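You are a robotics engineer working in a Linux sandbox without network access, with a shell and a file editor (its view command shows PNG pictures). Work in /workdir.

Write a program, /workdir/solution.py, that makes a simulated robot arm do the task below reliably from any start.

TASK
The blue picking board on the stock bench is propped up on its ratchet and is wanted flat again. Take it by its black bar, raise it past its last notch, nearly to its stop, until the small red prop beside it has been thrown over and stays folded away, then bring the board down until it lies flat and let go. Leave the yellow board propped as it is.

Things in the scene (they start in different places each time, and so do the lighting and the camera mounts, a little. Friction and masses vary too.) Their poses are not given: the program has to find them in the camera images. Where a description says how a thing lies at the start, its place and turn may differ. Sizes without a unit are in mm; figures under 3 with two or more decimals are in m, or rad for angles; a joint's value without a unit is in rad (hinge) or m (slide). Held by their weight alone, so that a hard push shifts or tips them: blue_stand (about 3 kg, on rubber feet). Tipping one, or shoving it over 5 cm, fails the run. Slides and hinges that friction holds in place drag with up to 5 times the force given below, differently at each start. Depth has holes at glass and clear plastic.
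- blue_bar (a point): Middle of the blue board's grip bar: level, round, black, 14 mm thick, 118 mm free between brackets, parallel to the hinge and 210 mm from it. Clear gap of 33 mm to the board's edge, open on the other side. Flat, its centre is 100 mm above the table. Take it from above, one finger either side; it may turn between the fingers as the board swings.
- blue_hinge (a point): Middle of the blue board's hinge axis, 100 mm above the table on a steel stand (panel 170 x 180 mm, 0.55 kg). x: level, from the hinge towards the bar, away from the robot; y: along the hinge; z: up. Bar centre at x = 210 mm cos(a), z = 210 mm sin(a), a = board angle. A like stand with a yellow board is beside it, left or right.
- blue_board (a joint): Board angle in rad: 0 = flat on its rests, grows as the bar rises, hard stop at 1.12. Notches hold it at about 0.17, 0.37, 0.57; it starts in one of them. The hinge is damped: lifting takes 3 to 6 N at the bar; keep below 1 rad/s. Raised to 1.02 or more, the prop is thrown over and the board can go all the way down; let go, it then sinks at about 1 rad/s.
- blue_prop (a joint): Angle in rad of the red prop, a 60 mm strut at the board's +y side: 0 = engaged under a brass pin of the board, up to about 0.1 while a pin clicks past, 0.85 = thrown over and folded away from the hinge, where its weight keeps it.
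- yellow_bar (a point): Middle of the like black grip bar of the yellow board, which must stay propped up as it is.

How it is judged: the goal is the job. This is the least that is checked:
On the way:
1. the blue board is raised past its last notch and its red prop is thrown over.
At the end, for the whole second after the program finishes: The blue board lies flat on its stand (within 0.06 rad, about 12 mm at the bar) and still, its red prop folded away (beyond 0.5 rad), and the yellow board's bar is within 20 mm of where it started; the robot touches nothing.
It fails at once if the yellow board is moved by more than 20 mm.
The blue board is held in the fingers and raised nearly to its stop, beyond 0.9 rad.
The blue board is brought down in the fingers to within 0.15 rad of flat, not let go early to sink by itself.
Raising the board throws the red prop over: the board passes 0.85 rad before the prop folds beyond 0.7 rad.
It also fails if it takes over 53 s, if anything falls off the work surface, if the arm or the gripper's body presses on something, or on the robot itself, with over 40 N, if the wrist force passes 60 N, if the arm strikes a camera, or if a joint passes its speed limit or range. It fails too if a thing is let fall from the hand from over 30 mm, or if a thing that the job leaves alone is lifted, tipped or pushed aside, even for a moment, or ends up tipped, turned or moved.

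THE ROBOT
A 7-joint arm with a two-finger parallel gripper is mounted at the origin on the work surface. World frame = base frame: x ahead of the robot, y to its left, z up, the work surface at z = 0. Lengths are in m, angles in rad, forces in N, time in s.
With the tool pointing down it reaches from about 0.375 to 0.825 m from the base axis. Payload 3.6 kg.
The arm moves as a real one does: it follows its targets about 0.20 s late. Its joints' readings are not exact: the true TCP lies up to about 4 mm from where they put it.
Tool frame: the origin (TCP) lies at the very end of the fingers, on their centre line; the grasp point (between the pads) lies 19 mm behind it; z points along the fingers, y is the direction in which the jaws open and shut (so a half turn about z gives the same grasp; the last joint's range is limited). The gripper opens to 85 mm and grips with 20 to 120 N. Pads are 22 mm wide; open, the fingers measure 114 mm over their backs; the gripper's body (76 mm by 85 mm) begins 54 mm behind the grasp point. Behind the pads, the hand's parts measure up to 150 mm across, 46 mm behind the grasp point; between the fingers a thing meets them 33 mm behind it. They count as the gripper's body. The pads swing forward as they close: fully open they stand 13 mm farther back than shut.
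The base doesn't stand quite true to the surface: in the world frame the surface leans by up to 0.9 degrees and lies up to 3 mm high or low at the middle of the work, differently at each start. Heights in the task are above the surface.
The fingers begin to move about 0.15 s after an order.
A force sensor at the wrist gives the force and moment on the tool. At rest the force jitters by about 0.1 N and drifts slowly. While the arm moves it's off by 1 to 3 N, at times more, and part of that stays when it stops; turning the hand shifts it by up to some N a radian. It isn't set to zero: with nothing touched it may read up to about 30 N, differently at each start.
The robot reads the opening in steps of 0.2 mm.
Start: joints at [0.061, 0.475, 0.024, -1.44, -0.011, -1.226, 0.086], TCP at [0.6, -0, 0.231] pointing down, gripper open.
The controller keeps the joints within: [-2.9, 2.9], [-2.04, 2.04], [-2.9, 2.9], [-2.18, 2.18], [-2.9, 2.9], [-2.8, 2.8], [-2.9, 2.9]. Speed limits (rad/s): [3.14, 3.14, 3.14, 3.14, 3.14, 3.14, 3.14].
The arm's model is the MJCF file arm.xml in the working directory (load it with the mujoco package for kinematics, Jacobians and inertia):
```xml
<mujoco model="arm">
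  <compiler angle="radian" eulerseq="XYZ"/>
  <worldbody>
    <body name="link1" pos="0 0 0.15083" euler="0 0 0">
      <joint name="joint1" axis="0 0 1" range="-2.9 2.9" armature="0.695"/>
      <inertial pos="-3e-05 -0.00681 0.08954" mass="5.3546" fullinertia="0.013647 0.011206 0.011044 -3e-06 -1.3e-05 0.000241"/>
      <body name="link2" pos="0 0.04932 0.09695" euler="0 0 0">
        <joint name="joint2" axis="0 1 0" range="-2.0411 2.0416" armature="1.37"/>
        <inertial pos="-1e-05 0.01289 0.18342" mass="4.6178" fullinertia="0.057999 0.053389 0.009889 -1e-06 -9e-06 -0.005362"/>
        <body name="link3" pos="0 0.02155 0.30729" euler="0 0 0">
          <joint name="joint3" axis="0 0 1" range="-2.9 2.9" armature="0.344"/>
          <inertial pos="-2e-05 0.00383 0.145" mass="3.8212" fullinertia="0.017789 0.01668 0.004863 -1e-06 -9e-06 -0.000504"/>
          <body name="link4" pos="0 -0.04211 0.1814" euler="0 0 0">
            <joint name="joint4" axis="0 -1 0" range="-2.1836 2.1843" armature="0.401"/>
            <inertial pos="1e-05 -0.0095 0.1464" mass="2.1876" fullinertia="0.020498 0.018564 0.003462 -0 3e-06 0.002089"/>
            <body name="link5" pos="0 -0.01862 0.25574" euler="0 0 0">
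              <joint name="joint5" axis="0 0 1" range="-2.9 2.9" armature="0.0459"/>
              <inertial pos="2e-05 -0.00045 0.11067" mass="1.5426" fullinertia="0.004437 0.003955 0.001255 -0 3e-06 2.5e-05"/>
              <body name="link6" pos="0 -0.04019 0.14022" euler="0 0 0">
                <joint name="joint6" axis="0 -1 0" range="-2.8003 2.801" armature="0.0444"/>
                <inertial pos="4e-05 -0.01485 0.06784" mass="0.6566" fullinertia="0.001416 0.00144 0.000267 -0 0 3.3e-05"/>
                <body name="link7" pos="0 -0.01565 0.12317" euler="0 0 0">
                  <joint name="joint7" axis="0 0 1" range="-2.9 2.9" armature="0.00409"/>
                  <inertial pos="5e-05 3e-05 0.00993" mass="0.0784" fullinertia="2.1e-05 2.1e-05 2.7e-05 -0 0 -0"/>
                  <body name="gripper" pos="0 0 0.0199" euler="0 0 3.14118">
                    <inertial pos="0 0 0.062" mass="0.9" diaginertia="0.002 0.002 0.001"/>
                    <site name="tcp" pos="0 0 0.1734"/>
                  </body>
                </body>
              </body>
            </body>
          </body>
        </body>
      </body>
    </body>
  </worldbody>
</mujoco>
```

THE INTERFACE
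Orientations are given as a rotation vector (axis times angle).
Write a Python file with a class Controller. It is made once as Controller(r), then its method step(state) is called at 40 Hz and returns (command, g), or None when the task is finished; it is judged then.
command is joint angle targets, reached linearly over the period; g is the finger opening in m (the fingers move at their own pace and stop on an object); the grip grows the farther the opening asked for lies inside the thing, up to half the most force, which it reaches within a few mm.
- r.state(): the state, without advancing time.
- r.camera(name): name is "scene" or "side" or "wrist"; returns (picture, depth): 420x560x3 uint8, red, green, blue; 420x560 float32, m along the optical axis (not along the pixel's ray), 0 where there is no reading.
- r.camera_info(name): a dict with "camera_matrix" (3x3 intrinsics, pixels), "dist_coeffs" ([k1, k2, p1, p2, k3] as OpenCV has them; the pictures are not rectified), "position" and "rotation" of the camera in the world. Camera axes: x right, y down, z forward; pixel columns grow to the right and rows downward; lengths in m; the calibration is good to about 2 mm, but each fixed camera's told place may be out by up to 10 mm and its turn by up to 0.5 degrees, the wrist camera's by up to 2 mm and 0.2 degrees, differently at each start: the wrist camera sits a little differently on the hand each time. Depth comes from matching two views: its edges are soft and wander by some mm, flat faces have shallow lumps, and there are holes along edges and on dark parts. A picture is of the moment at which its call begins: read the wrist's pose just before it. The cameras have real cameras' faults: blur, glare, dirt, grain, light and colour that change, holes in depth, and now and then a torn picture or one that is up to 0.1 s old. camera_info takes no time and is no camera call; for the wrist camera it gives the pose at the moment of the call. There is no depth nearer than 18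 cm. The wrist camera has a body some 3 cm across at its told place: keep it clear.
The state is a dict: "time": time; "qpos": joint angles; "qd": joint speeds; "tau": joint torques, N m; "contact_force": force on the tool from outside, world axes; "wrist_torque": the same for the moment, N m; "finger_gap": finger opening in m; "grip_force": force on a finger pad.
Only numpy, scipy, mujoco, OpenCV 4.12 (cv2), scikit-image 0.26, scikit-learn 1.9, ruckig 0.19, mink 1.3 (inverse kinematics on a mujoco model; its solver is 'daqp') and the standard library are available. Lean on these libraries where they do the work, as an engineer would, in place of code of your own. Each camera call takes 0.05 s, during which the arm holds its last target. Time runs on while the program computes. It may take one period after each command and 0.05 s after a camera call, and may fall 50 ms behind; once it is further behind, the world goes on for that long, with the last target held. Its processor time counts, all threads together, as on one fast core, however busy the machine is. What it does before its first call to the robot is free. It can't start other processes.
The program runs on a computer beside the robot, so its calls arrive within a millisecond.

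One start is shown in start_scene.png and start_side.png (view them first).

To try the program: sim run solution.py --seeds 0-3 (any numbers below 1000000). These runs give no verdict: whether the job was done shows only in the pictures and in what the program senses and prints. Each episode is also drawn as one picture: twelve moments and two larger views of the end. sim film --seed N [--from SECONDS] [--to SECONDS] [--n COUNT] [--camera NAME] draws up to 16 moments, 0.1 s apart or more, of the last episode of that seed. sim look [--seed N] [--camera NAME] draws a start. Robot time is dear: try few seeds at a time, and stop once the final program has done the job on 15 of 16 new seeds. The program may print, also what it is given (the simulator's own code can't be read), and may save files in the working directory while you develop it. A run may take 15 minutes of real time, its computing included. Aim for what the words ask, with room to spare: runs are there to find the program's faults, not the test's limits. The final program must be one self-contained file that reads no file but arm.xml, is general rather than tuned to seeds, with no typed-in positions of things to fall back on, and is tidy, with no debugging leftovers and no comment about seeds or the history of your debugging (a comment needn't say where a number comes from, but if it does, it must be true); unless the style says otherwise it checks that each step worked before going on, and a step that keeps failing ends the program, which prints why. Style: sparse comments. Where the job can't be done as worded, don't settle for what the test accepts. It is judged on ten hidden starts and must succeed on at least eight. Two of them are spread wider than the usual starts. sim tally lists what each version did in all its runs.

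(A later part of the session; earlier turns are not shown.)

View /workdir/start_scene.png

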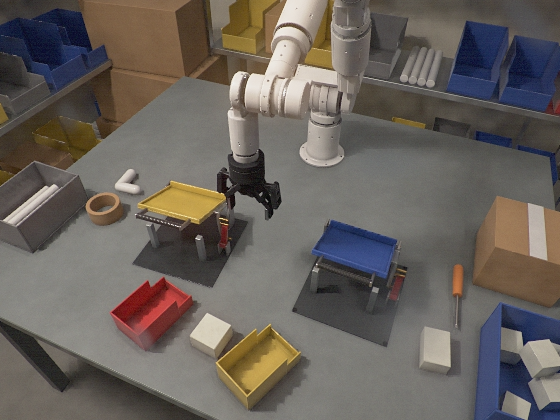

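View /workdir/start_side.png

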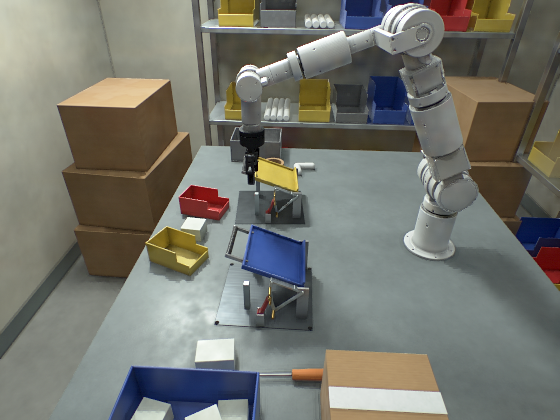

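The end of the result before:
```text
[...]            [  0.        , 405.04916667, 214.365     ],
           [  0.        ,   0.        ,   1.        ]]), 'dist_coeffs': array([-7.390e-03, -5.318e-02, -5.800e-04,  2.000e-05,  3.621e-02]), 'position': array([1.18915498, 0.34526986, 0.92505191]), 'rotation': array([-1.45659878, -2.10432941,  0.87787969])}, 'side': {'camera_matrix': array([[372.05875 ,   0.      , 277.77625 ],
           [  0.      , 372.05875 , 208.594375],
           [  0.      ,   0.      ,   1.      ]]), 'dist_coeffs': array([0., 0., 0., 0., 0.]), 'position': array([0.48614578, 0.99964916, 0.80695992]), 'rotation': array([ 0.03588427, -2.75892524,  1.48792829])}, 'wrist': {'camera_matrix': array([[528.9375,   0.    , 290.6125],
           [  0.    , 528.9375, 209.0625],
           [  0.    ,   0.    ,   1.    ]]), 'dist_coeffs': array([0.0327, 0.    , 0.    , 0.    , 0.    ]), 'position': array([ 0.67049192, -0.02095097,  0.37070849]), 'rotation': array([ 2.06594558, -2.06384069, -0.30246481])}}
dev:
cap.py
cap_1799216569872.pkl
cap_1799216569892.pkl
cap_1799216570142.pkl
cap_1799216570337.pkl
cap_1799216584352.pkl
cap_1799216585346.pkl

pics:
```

```bash
cd /workdir; cat > dev/v.py <<'E'
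import pickle,glob,cv2,numpy as np
fs=sorted(glob.glob('dev/cap_*.pkl'))
rows=[]
for f in fs:
    d=pickle.load(open(f,'rb'))
    rows.append(np.hstack([d[c][1][...,::-1] for c in ('scene','side','wrist')]))
cv2.imwrite('dev/a.png',np.vstack(rows[:3]));cv2.imwrite('dev/b.png',np.vstack(rows[3:]))
d=pickle.load(open(fs[0],'rb'))
cv2.imwrite('dev/c.png',np.vstack([rows[0],np.hstack([cv2.applyColorMap(np.uint8(np.clip(d[c][2]/m*255,0,255)),cv2.COLORMAP_TURBO) for c,m in (('scene',1.6),('side',1.6),('wrist',.5))])]))
E
python3 dev/v.py; ls pics . 
```

View /workdir/dev/a.png

View /workdir/dev/b.png

View /workdir/dev/c.png

```text
.:
arm.xml
dev
pics
start_scene.png
start_side.png

pics:
```

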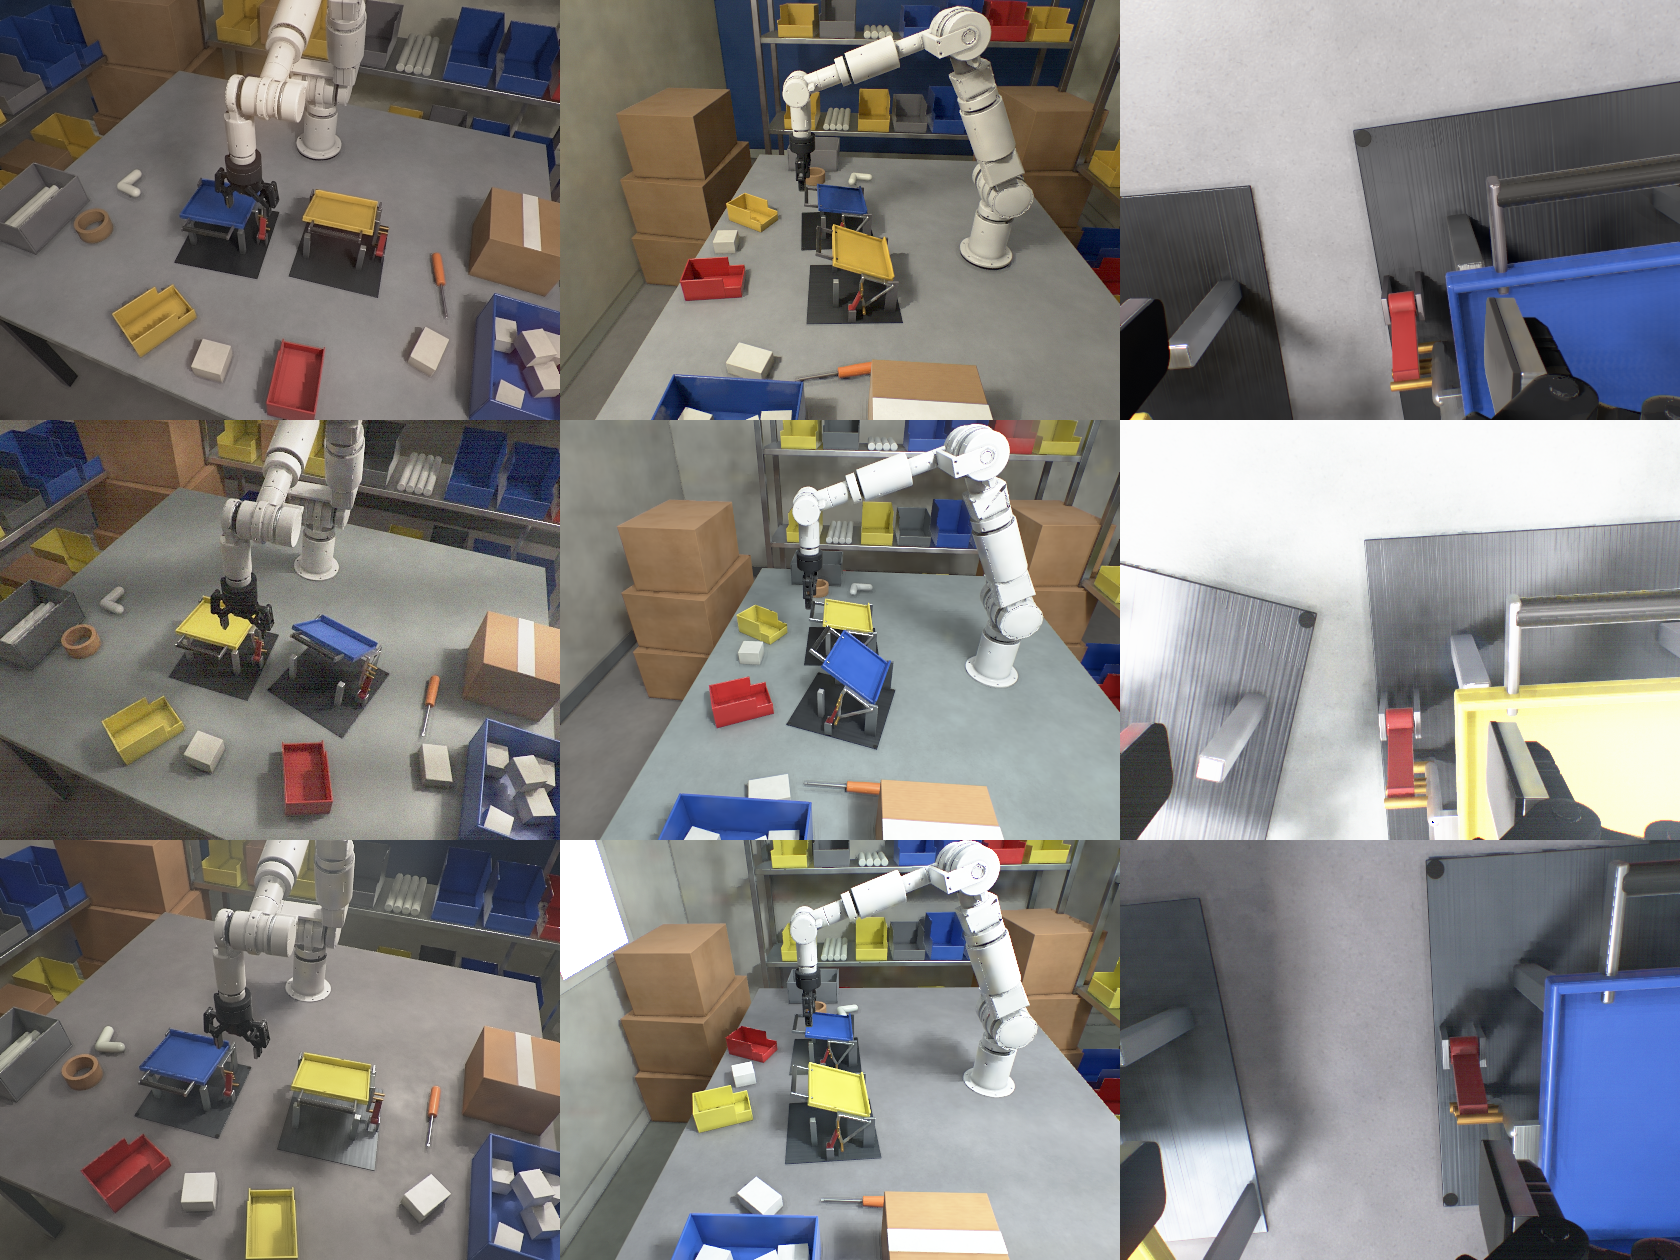

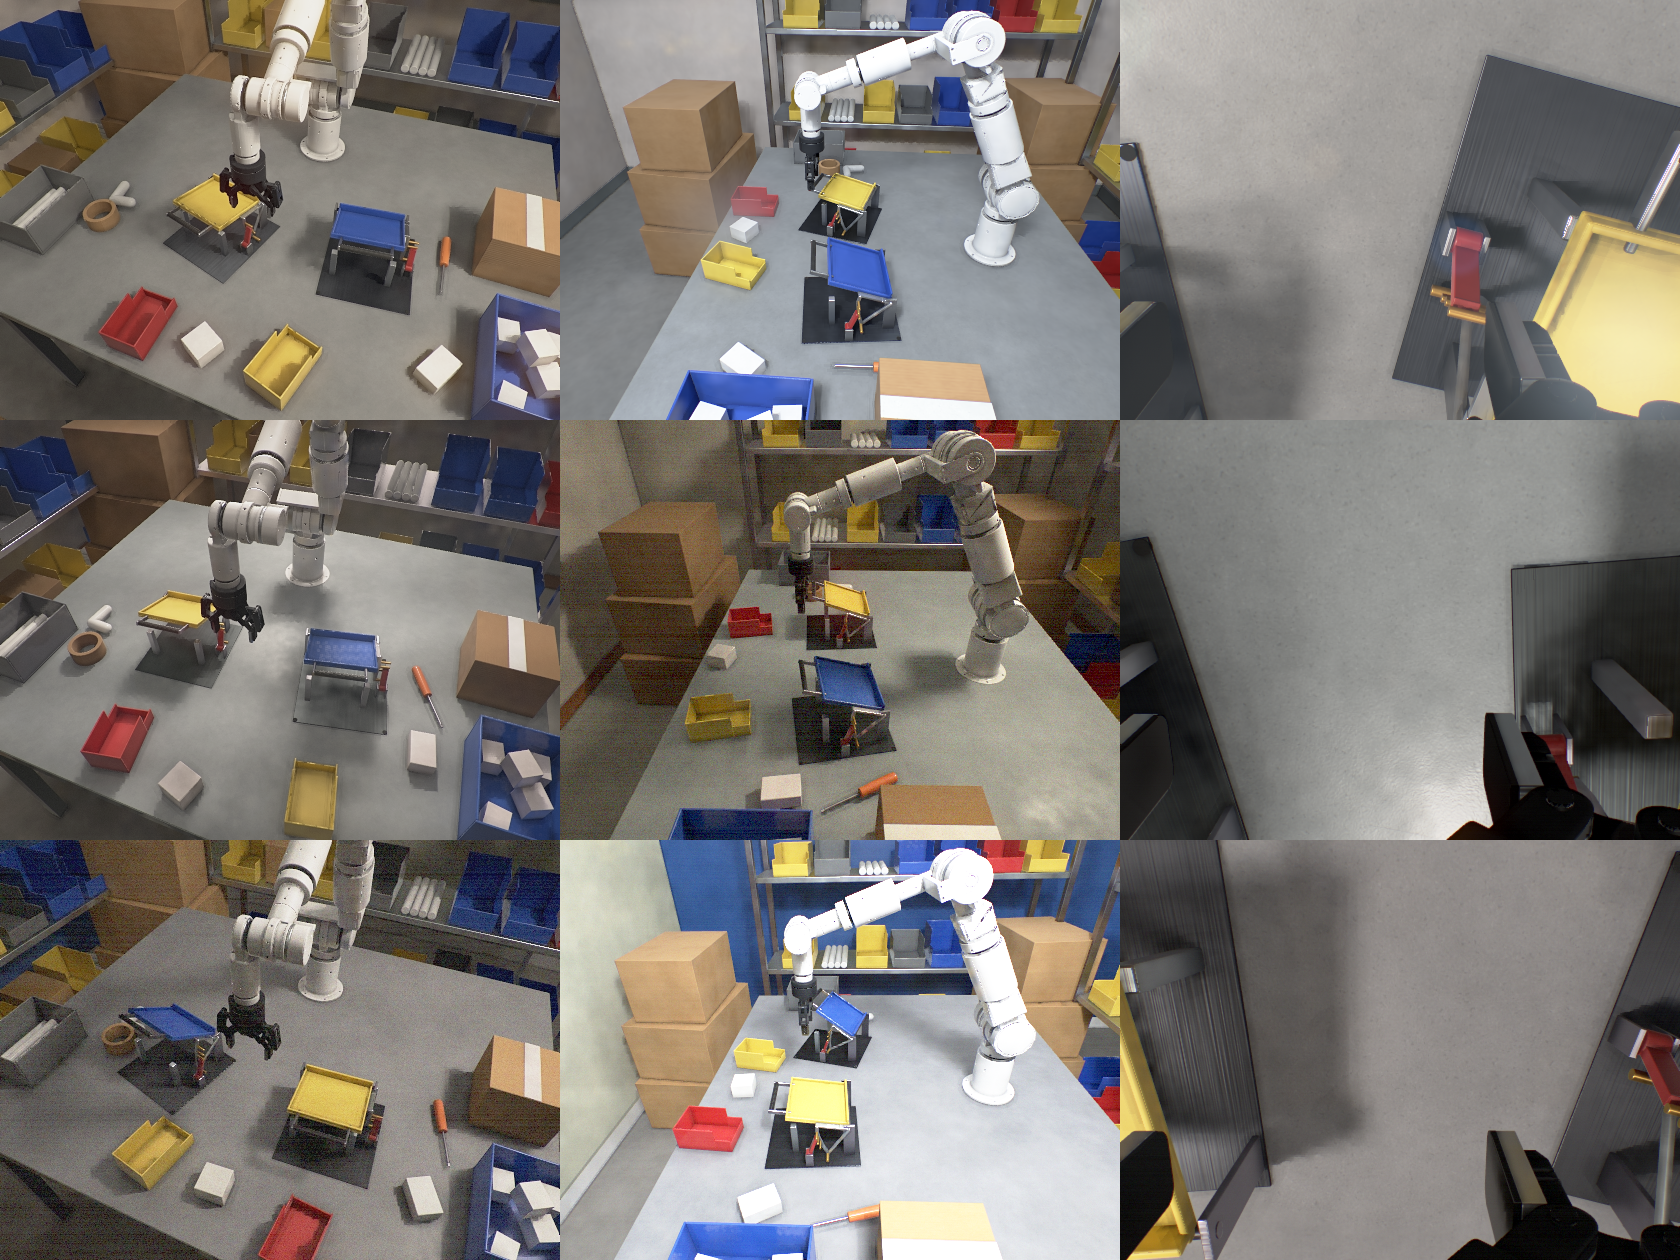

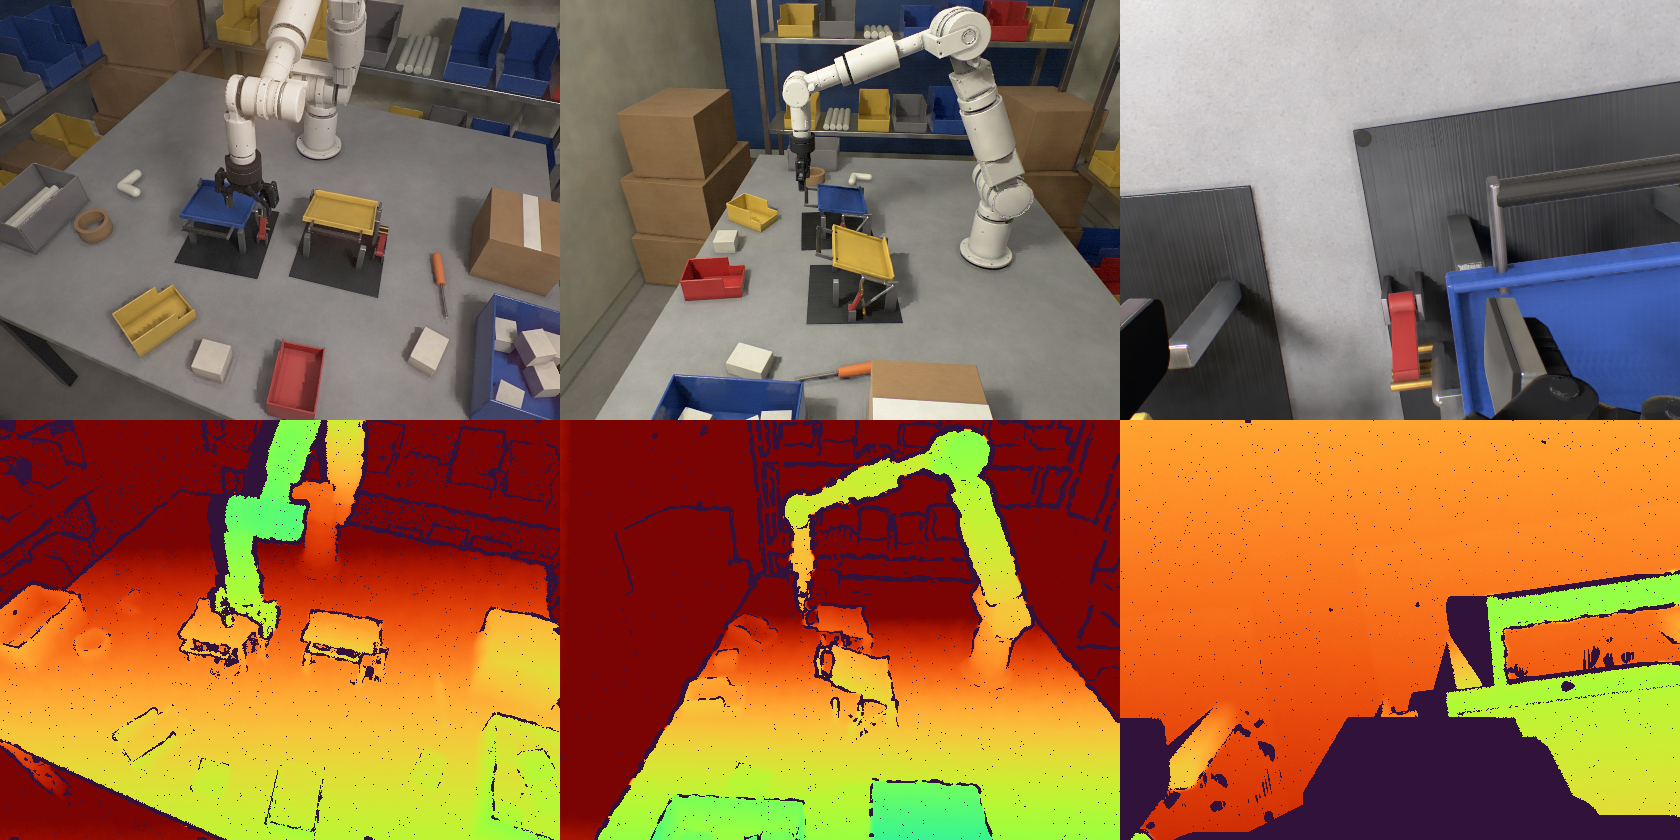

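```bash
cd /workdir; cat > dev/p.py <<'E'
import pickle,glob,cv2,numpy as np
from scipy.spatial.transform import Rotation as Rot
def cloud(i,rgb,dep):
    v,u=np.mgrid[:420,:560]
    n=cv2.undistortPoints(np.stack([u,v],-1).reshape(-1,1,2).astype(np.float32),i['camera_matrix'],i['dist_coeffs']).reshape(420,560,2)
    P=np.dstack([n,np.ones((420,560))])*dep[...,None]
    return P@Rot.from_rotvec(i['rotation']).as_matrix().T+i['position']
if __name__=='__main__':
  for f in sorted(glob.glob('dev/cap_*.pkl')):
    d=pickle.load(open(f,'rb'))
    for c in ('scene','side'):
        i,rgb,dep=d[c];P=cloud(i,rgb,dep)
        h=cv2.cvtColor(cv2.GaussianBlur(rgb,(3,3),0),cv2.COLOR_RGB2HSV)
        m=(h[...,0]>98)&(h[...,0]<128)&(h[...,1]>100)&(dep>0)&(P[...,2]>.07)&(P[...,2]<.26)&(np.hypot(P[...,0],P[...,1])<.9)&(P[...,0]>.1)
        n,l,s,_=cv2.connectedComponentsWithStats(np.uint8(m))
        for k in range(1,n):
            if s[k,4]<150: continue
            p=P[l==k];mu=p.mean(0);w,V=np.linalg.eigh(np.cov(p.T));nn=V[:,0]*np.sign(V[2,0])
            print(f[-8:-4],c,s[k,4],mu.round(3),np.sqrt(w).round(4),'a %.2f yaw %.2f'%(np.arccos(nn[2]),np.arctan2(-nn[1],-nn[0])),np.median(h[l==k],0))
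  d=pickle.load(open(sorted(glob.glob('dev/cap_*.pkl'))[0],'rb'))
  import mujoco
  m=mujoco.MjModel.from_xml_path('arm.xml');D=mujoco.MjData(m);D.qpos[:]=d['st']['qpos'];mujoco.mj_forward(m,D)
  R=D.site_xmat[0].reshape(3,3);print(D.site_xpos,R.round(3));i=d['wrist'][0]
  print(R.T@(i['position']-D.site_xpos[0]),(R.T@Rot.from_rotvec(i['rotation']).as_matrix()).round(3))
E
python3 dev/p.py; python3 -c "import matplotlib; print(matplotlib.__version__)"
```

```text
9872 scene 1808 [ 0.519 -0.14   0.114] [0.0049 0.0399 0.0552] a 0.15 yaw 0.12 [112. 148. 105.]
9872 scene 654 [0.54  0.649 0.092] [0.011  0.0213 0.0401] a 0.12 yaw -0.41 [114. 118. 110.]
9872 side 1127 [ 0.494 -0.129  0.123] [0.0044 0.049  0.0532] a 0.16 yaw 0.17 [111. 155. 112.]
9872 side 1249 [0.602 0.597 0.098] [0.0058 0.0147 0.0414] a 1.53 yaw -1.60 [111. 159. 113.]
9892 scene 1644 [0.439 0.197 0.16 ] [0.0035 0.0498 0.0586] a 0.53 yaw -0.26 [112. 125. 179.]
9892 scene 192 [0.529 0.675 0.105] [0.0017 0.0086 0.0166] a 1.54 yaw 3.12 [112.5 106.  105. ]
9892 side 2586 [0.448 0.197 0.141] [0.0056 0.0484 0.054 ] a 0.52 yaw -0.25 [111. 171. 215.]
9892 side 1237 [0.598 0.595 0.096] [0.0099 0.0136 0.0448] a 1.44 yaw 1.48 [112. 161. 159.]
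0142 scene 2753 [ 0.561 -0.178  0.111] [0.0043 0.0491 0.053 ] a 0.14 yaw 0.15 [111. 140. 142.]
0142 scene 389 [0.538 0.672 0.092] [0.0043 0.0122 0.0193] a 1.50 yaw 3.12 [112. 126. 103.]
0142 side 986 [ 0.543 -0.168  0.114] [0.0048 0.0431 0.0569] a 0.13 yaw 0.25 [111. 171. 194.]
0142 side 1046 [0.601 0.594 0.093] [0.0108 0.0122 0.0446] a 1.34 yaw 1.48 [111. 151. 162.]
0337 scene 2367 [0.442 0.275 0.128] [0.0041 0.0514 0.0554] a 0.34 yaw 0.16 [112. 147. 152.]
0337 scene 169 [0.53  0.674 0.103] [0.0031 0.0096 0.0112] a 1.46 yaw -3.08 [116. 109. 115.]
0337 side 2699 [0.46  0.275 0.126] [0.005  0.0502 0.0546] a 0.36 yaw 0.19 [112. 169. 202.]
0337 side 937 [0.603 0.601 0.096] [0.0111 0.0134 0.0392] a 1.25 yaw 1.45 [113. 157. 199.]
4352 scene 1410 [0.433 0.236 0.139] [0.0034 0.047  0.0552] a 0.32 yaw 0.25 [113. 108. 136.]
4352 scene 398 [0.529 0.674 0.098] [0.0047 0.0135 0.0186] a 1.49 yaw -3.10 [112. 133.  91.]
4352 side 2323 [0.461 0.236 0.129] [0.0037 0.0494 0.0512] a 0.32 yaw 0.23 [111. 144. 124.]
4352 side 467 [0.639 0.594 0.092] [0.0031 0.0118 0.0216] a 1.56 yaw -1.58 [115. 163.  73.]
5346 scene 1630 [ 0.503 -0.286  0.145] [0.0042 0.0526 0.055 ] a 0.53 yaw -0.26 [113. 143. 139.]
5346 scene 512 [0.533 0.665 0.092] [0.0024 0.015  0.0269] a 1.50 yaw -3.13 [113. 149.  92.]
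5346 side 1004 [ 0.505 -0.281  0.136] [0.0052 0.0465 0.0531] a 0.56 yaw -0.21 [111. 161. 242.]
5346 side 1237 [0.603 0.593 0.099] [0.0072 0.0147 0.0435] a 1.56 yaw -1.64 [111. 166. 226.]
[[0.60058585 0.00185263 0.23087586]] [[ 1.     0.002  0.001]
 [ 0.002 -1.     0.005]
 [ 0.001 -0.005 -1.   ]]
[ 0.07097384  0.02148364 -0.14371652] [[-0.001 -0.96  -0.28 ]
 [ 1.    -0.001  0.001]
 [-0.001 -0.28   0.96 ]]
Traceback (most recent call last):
  File "<string>", line 1, in <module>
    import matplotlib; print(matplotlib.__version__)
    ^^^^^^^^^^^^^^^^^
ModuleNotFoundError: No module named 'matplotlib'
```

```bash
cd /workdir; cat > solution.py <<'E'
"""Raise the blue picking board until its prop folds over, then lay it flat."""
import cv2
import mink
import mujoco
import numpy as np
from scipy.spatial.transform import Rotation

DT = 0.025
UP = np.array([0.0, 0.0, 1.0])
OPEN = 0.085


class Failure(Exception):
    pass


def unit(v):
    return v / np.linalg.norm(v)


def rotation(rotvec):
    return Rotation.from_rotvec(rotvec).as_matrix()


def ease(s):
    return s ** 3 * (10 - 15 * s + 6 * s * s)


class Arm:
    def __init__(self):
        self.model = mujoco.MjModel.from_xml_path("arm.xml")
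        self.config = mink.Configuration(self.model)
        self.tcp = mink.FrameTask("tcp", "site", position_cost=1.0, orientation_cost=0.3)
        self.posture = mink.PostureTask(self.model, cost=[0, 0, 0.003, 0, 0, 0, 0])
        self.posture.set_target(np.zeros(7))
        self.limits = [mink.ConfigurationLimit(self.model, min_distance_from_limits=0.04)]

    def pose(self, q):
        self.config.update(q)
        tcp = self.config.get_transform_frame_to_world("tcp", "site")
        return tcp.translation().copy(), tcp.rotation().as_matrix()

    def solve(self, q, p, R, iterations=3):
        self.config.update(q)
        self.tcp.set_target(mink.SE3.from_rotation_and_translation(mink.SO3.from_matrix(R), p))
        for _ in range(iterations):
            v = mink.solve_ik(self.config, [self.tcp, self.posture], 1.0, "daqp", 1e-4, limits=self.limits)
            self.config.integrate_inplace(v, 1.0)
        return self.config.q.copy()
E
cat > dev/look.py <<'E'
import sys; sys.path.insert(0,'/workdir'); 
exec(open('/workdir/solution.py').read())
exec(open('/workdir/dev/p.py').read().split("if __name__")[0])
import time
class Controller:
    def __init__(s,r):
        s.arm=Arm(); s.r=r; s.gen=s.run(); s.g=OPEN; s.log=[]
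    def step(s,st):
        s.st=st
        try: next(s.gen)
        except StopIteration: return None
        return s.q,s.g
    def move(s,p,R,T):
        p0,R0=s.arm.pose(s.q); w=Rotation.from_matrix(R@R0.T).as_rotvec(); n=int(T/DT)
        for k in range(n):
            e=ease((k+1)/n); s.q=s.arm.solve(s.q,p0+e*(p-p0),rotation(e*w)@R0); yield
    def wait(s,T):
        for k in range(int(T/DT)): yield
    def snap(s,names=('wrist',)):
        d={'st':s.st}
        for c in names:
            i=s.r.camera_info(c); d[c]=(i,)+tuple(s.r.camera(c))
        s.log.append(d); print(s.st['time'],(s.arm.pose(s.st['qpos'])[0]-s.arm.pose(s.q)[0]).round(4),s.q.round(2),s.st['contact_force'].round(1)); return d
    def run(s):
        s.q=s.st['qpos'].copy(); p,R=s.arm.pose(s.q)
        yield from s.move(p+.16*UP,R,1.0); yield from s.wait(.3)
        d=s.snap(('side','scene'))
        i,rgb,dep=d['side'];P=cloud(i,rgb,dep)
        h=cv2.cvtColor(cv2.GaussianBlur(rgb,(3,3),0),cv2.COLOR_RGB2HSV)
        m=(h[...,0]>98)&(h[...,0]<128)&(h[...,1]>100)&(dep>0)&(P[...,2]>.07)&(P[...,2]<.26)&(np.hypot(P[...,0],P[...,1])<.72)&(P[...,0]>.1)
        n,l,st,_=cv2.connectedComponentsWithStats(np.uint8(m)); p=P[l==1+np.argmax(st[1:,4])]
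        mu=p.mean(0);w,V=np.linalg.eigh(np.cov(p.T));nn=V[:,0]*np.sign(V[2,0])
        x=unit(np.array([-nn[0],-nn[1],0]));y=np.cross(UP,x);a=np.arccos(nn[2])
        R=np.column_stack([y,x,-UP])
        yield from s.move(mu+.02*x+.03*y+.24*UP,R,2.0); yield from s.wait(.6); s.snap(); yield; s.snap()
        bar=mu+.125*(x*np.cos(a)+UP*np.sin(a))
        yield from s.move(bar+.08*UP-.02*x,R,1.5); yield from s.wait(.6); s.snap(); yield; s.snap()
        pickle.dump(s.log,open('/workdir/dev/look_%d.pkl'%(time.time()*1000),'wb'))
E
sim run dev/look.py --seeds 0-5 | cut -c1-300
cat > dev/v.py <<'E'
import pickle,glob,cv2,numpy as np
rows=[]
for f in sorted(glob.glob('dev/look_*.pkl')):
    d=pickle.load(open(f,'rb'))
    rows.append(np.hstack(sum([[d[k]['wrist'][1][...,::-1],cv2.applyColorMap(np.uint8(np.clip(d[k]['wrist'][2]/.6*255,0,255)),cv2.COLORMAP_TURBO)] for k in (1,3)],[])))
cv2.imwrite('dev/a.png',np.vstack(rows[:3]));cv2.imwrite('dev/b.png',np.vstack(rows[3:]))
E
python3 dev/v.py
```

View /workdir/dev/a.png

View /workdir/dev/b.png

```text
seed 0: ran (7.57 s)
  peaks (forces smoothed over 0.04 s; joint_speed as a share of its limit): {'wrist_N': 1.03, 'joint_speed': 0.26}
  printed:
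    1.275 [ 0.0004  0.0002 -0.0021] [ 0.08  0.43  0.   -1.11  0.   -1.61  0.08] [  6.2  12.3 -20.5]
    3.95 [-0.0001 -0.0002  0.0008] [ 0.52  0.26  0.01 -1.37 -0.   -1.52 -0.82] [  5.4  12.2 -20.9]
    4.025 [-0.0001 -0.0002  0.0008] [ 0.52  0.26  0.01 -1.37 -0.   -1.52 -0.82] [  5.4  12.2 -20.8]
    6.15 [-0.0007  0.0021  0.0001] [ 0.4   0.37 -0.   -1.46  0.   -1.31 -0.94] [  5.7  12.6 -20.8]
    6.225 [-0.0007  0.002   0.    ] [ 0.4   0.37 -0.   -1.46  0.   -1.31 -0.94] [  5.5  11.8 -20.9]
seed 1: ran (7.57 s)
  peaks (forces smoothed over 0.04 s; joint_speed as a share of its limit): {'wrist_N': 1.17, 'joint_speed': 0.57}
  printed:
    1.275 [-0.      0.0006 -0.0023] [ 0.07  0.43  0.   -1.11  0.   -1.61  0.08] [  2.  -11.1  -4.9]
    3.95 [-0.0001 -0.0003  0.0006] [-0.17  0.39  0.   -1.25 -0.   -1.5  -1.88] [  1.7 -10.7  -6. ]
    4.025 [-0.     -0.0001  0.0004] [-0.17  0.39  0.   -1.25 -0.   -1.5  -1.88] [  1.4 -10.7  -5.6]
    6.15 [-0.0001 -0.0005  0.0002] [-0.17  0.64  0.   -1.22 -0.   -1.28 -1.89] [  1.7 -10.8  -5.4]
    6.225 [-0.     -0.0003  0.0001] [-0.17  0.64  0.   -1.22 -0.   -1.28 -1.89] [  1.7 -10.6  -5.3]
seed 2: ran (7.57 s)
  peaks (forces smoothed over 0.04 s; joint_speed as a share of its limit): {'wrist_N': 1.15, 'joint_speed': 0.34}
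  printed:
    1.275 [-0.0002  0.0001 -0.0007] [ 0.08  0.43  0.   -1.11  0.   -1.61  0.08] [ -0.6  -4.8 -17. ]
    3.95 [ 0.     -0.0002  0.    ] [ 0.65  0.35  0.01 -1.28 -0.   -1.51 -1.1 ] [ -0.4  -4.5 -17.1]
    4.025 [ 0.     -0.0001 -0.    ] [ 0.65  0.35  0.01 -1.28 -0.   -1.51 -1.1 ] [ -0.5  -4.7 -17.4]
    6.15 [-0.0012  0.0012 -0.0004] [ 0.56  0.52  0.   -1.31 -0.   -1.3  -1.2 ] [ -0.5  -3.9 -17.6]
    6.225 [-0.0017  0.0022 -0.0004] [ 0.56  0.52  0.   -1.31 -0.   -1.3  -1.2 ] [ -0.5  -4.1 -17.5]
seed 3: ran (7.57 s)
  peaks (forces smoothed over 0.04 s; joint_speed as a share of its limit): {'wrist_N': 0.76, 'joint_speed': 0.57}
  printed:
    1.275 [-0.0001 -0.     -0.0004] [ 0.07  0.43  0.   -1.11  0.   -1.61  0.08] [5.6 0.  0.1]
    3.95 [ 0.0001 -0.0001  0.0001] [-0.1   0.25  0.   -1.43 -0.   -1.46 -1.87] [ 5.6 -0.1  0.1]
    4.025 [ 0.     -0.0001  0.0001] [-0.1   0.25  0.   -1.43 -0.   -1.46 -1.87] [ 5.4 -0.2  0.1]
    6.15 [0.0001 0.0003 0.0001] [-0.11  0.5   0.   -1.44 -0.   -1.21 -1.88] [5.6 0.  0.2]
    6.225 [0.0001 0.0003 0.0001] [-0.11  0.5   0.   -1.44 -0.   -1.21 -1.88] [ 5.6 -0.   0.3]
seed 4: ran (7.57 s)
  peaks (forces smoothed over 0.04 s; joint_speed as a share of its limit): {'wrist_N': 1.16, 'joint_speed': 0.37}
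  printed:
    1.275 [ 0.0002 -0.0005 -0.0023] [ 0.07  0.43  0.   -1.11 -0.   -1.61  0.08] [-14.   -0.9  -4.5]
    3.95 [-0.0005 -0.0002 -0.0003] [ 0.6   0.31  0.01 -1.34 -0.   -1.5  -1.2 ] [-13.9  -0.8  -4.5]
    4.025 [-0.0003 -0.0001 -0.0002] [ 0.6   0.31  0.01 -1.34 -0.   -1.5  -1.2 ] [-13.7  -0.9  -4.7]
    6.15 [-0.0011  0.0015 -0.0002] [ 0.51  0.5   0.   -1.37 -0.   -1.28 -1.29] [-13.5  -1.   -5. ]
    6.225 [-0.001   0.0016 -0.0002] [ 0.51  0.5   0.   -1.37 -0.   -1.28 -1.29] [-13.4  -0.9  -4.4]
seed 5: ran (7.57 s)
  peaks (forces smoothed over 0.04 s; joint_speed as a share of its limit): {'wrist_N': 1.14, 'joint_speed': 0.54}
  printed:
    1.275 [ 0.0002  0.0002 -0.0023] [ 0.08  0.43  0.   -1.11  0.   -1.61  0.08] [  2.8 -14.4  -3.1]
    3.95 [0.0006 0.0017 0.0001] [-0.37  0.4   0.   -1.19 -0.   -1.56 -1.78] [  2.3 -15.   -2.7]
    4.025 [0.0009 0.0023 0.    ] [-0.37  0.4   0.   -1.19 -0.   -1.56 -1.78] [  3.2 -14.5  -2.7]
    6.15 [ 0.     -0.      0.0001] [-0.39  0.58  0.   -1.15 -0.   -1.41 -1.81] [  3.  -14.8  -2.8]
    6.225 [ 0.     -0.0001  0.0001] [-0.39  0.58  0.   -1.15 -0.   -1.41 -1.81] [  2.9 -14.9  -2.9]
seed 0 drawn, picture: /workdir/pics/film_12_0.png
seed 1 drawn, picture: /workdir/pics/film_12_1.png
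seed 2 drawn, picture: /workdir/pics/film_12_2.png
seed 3 drawn, picture: /workdir/pics/film_12_3.png
seed 4 drawn, picture: /workdir/pics/film_12_4.png
seed 5 drawn, picture: /workdir/pics/film_12_5.png
6 run
```

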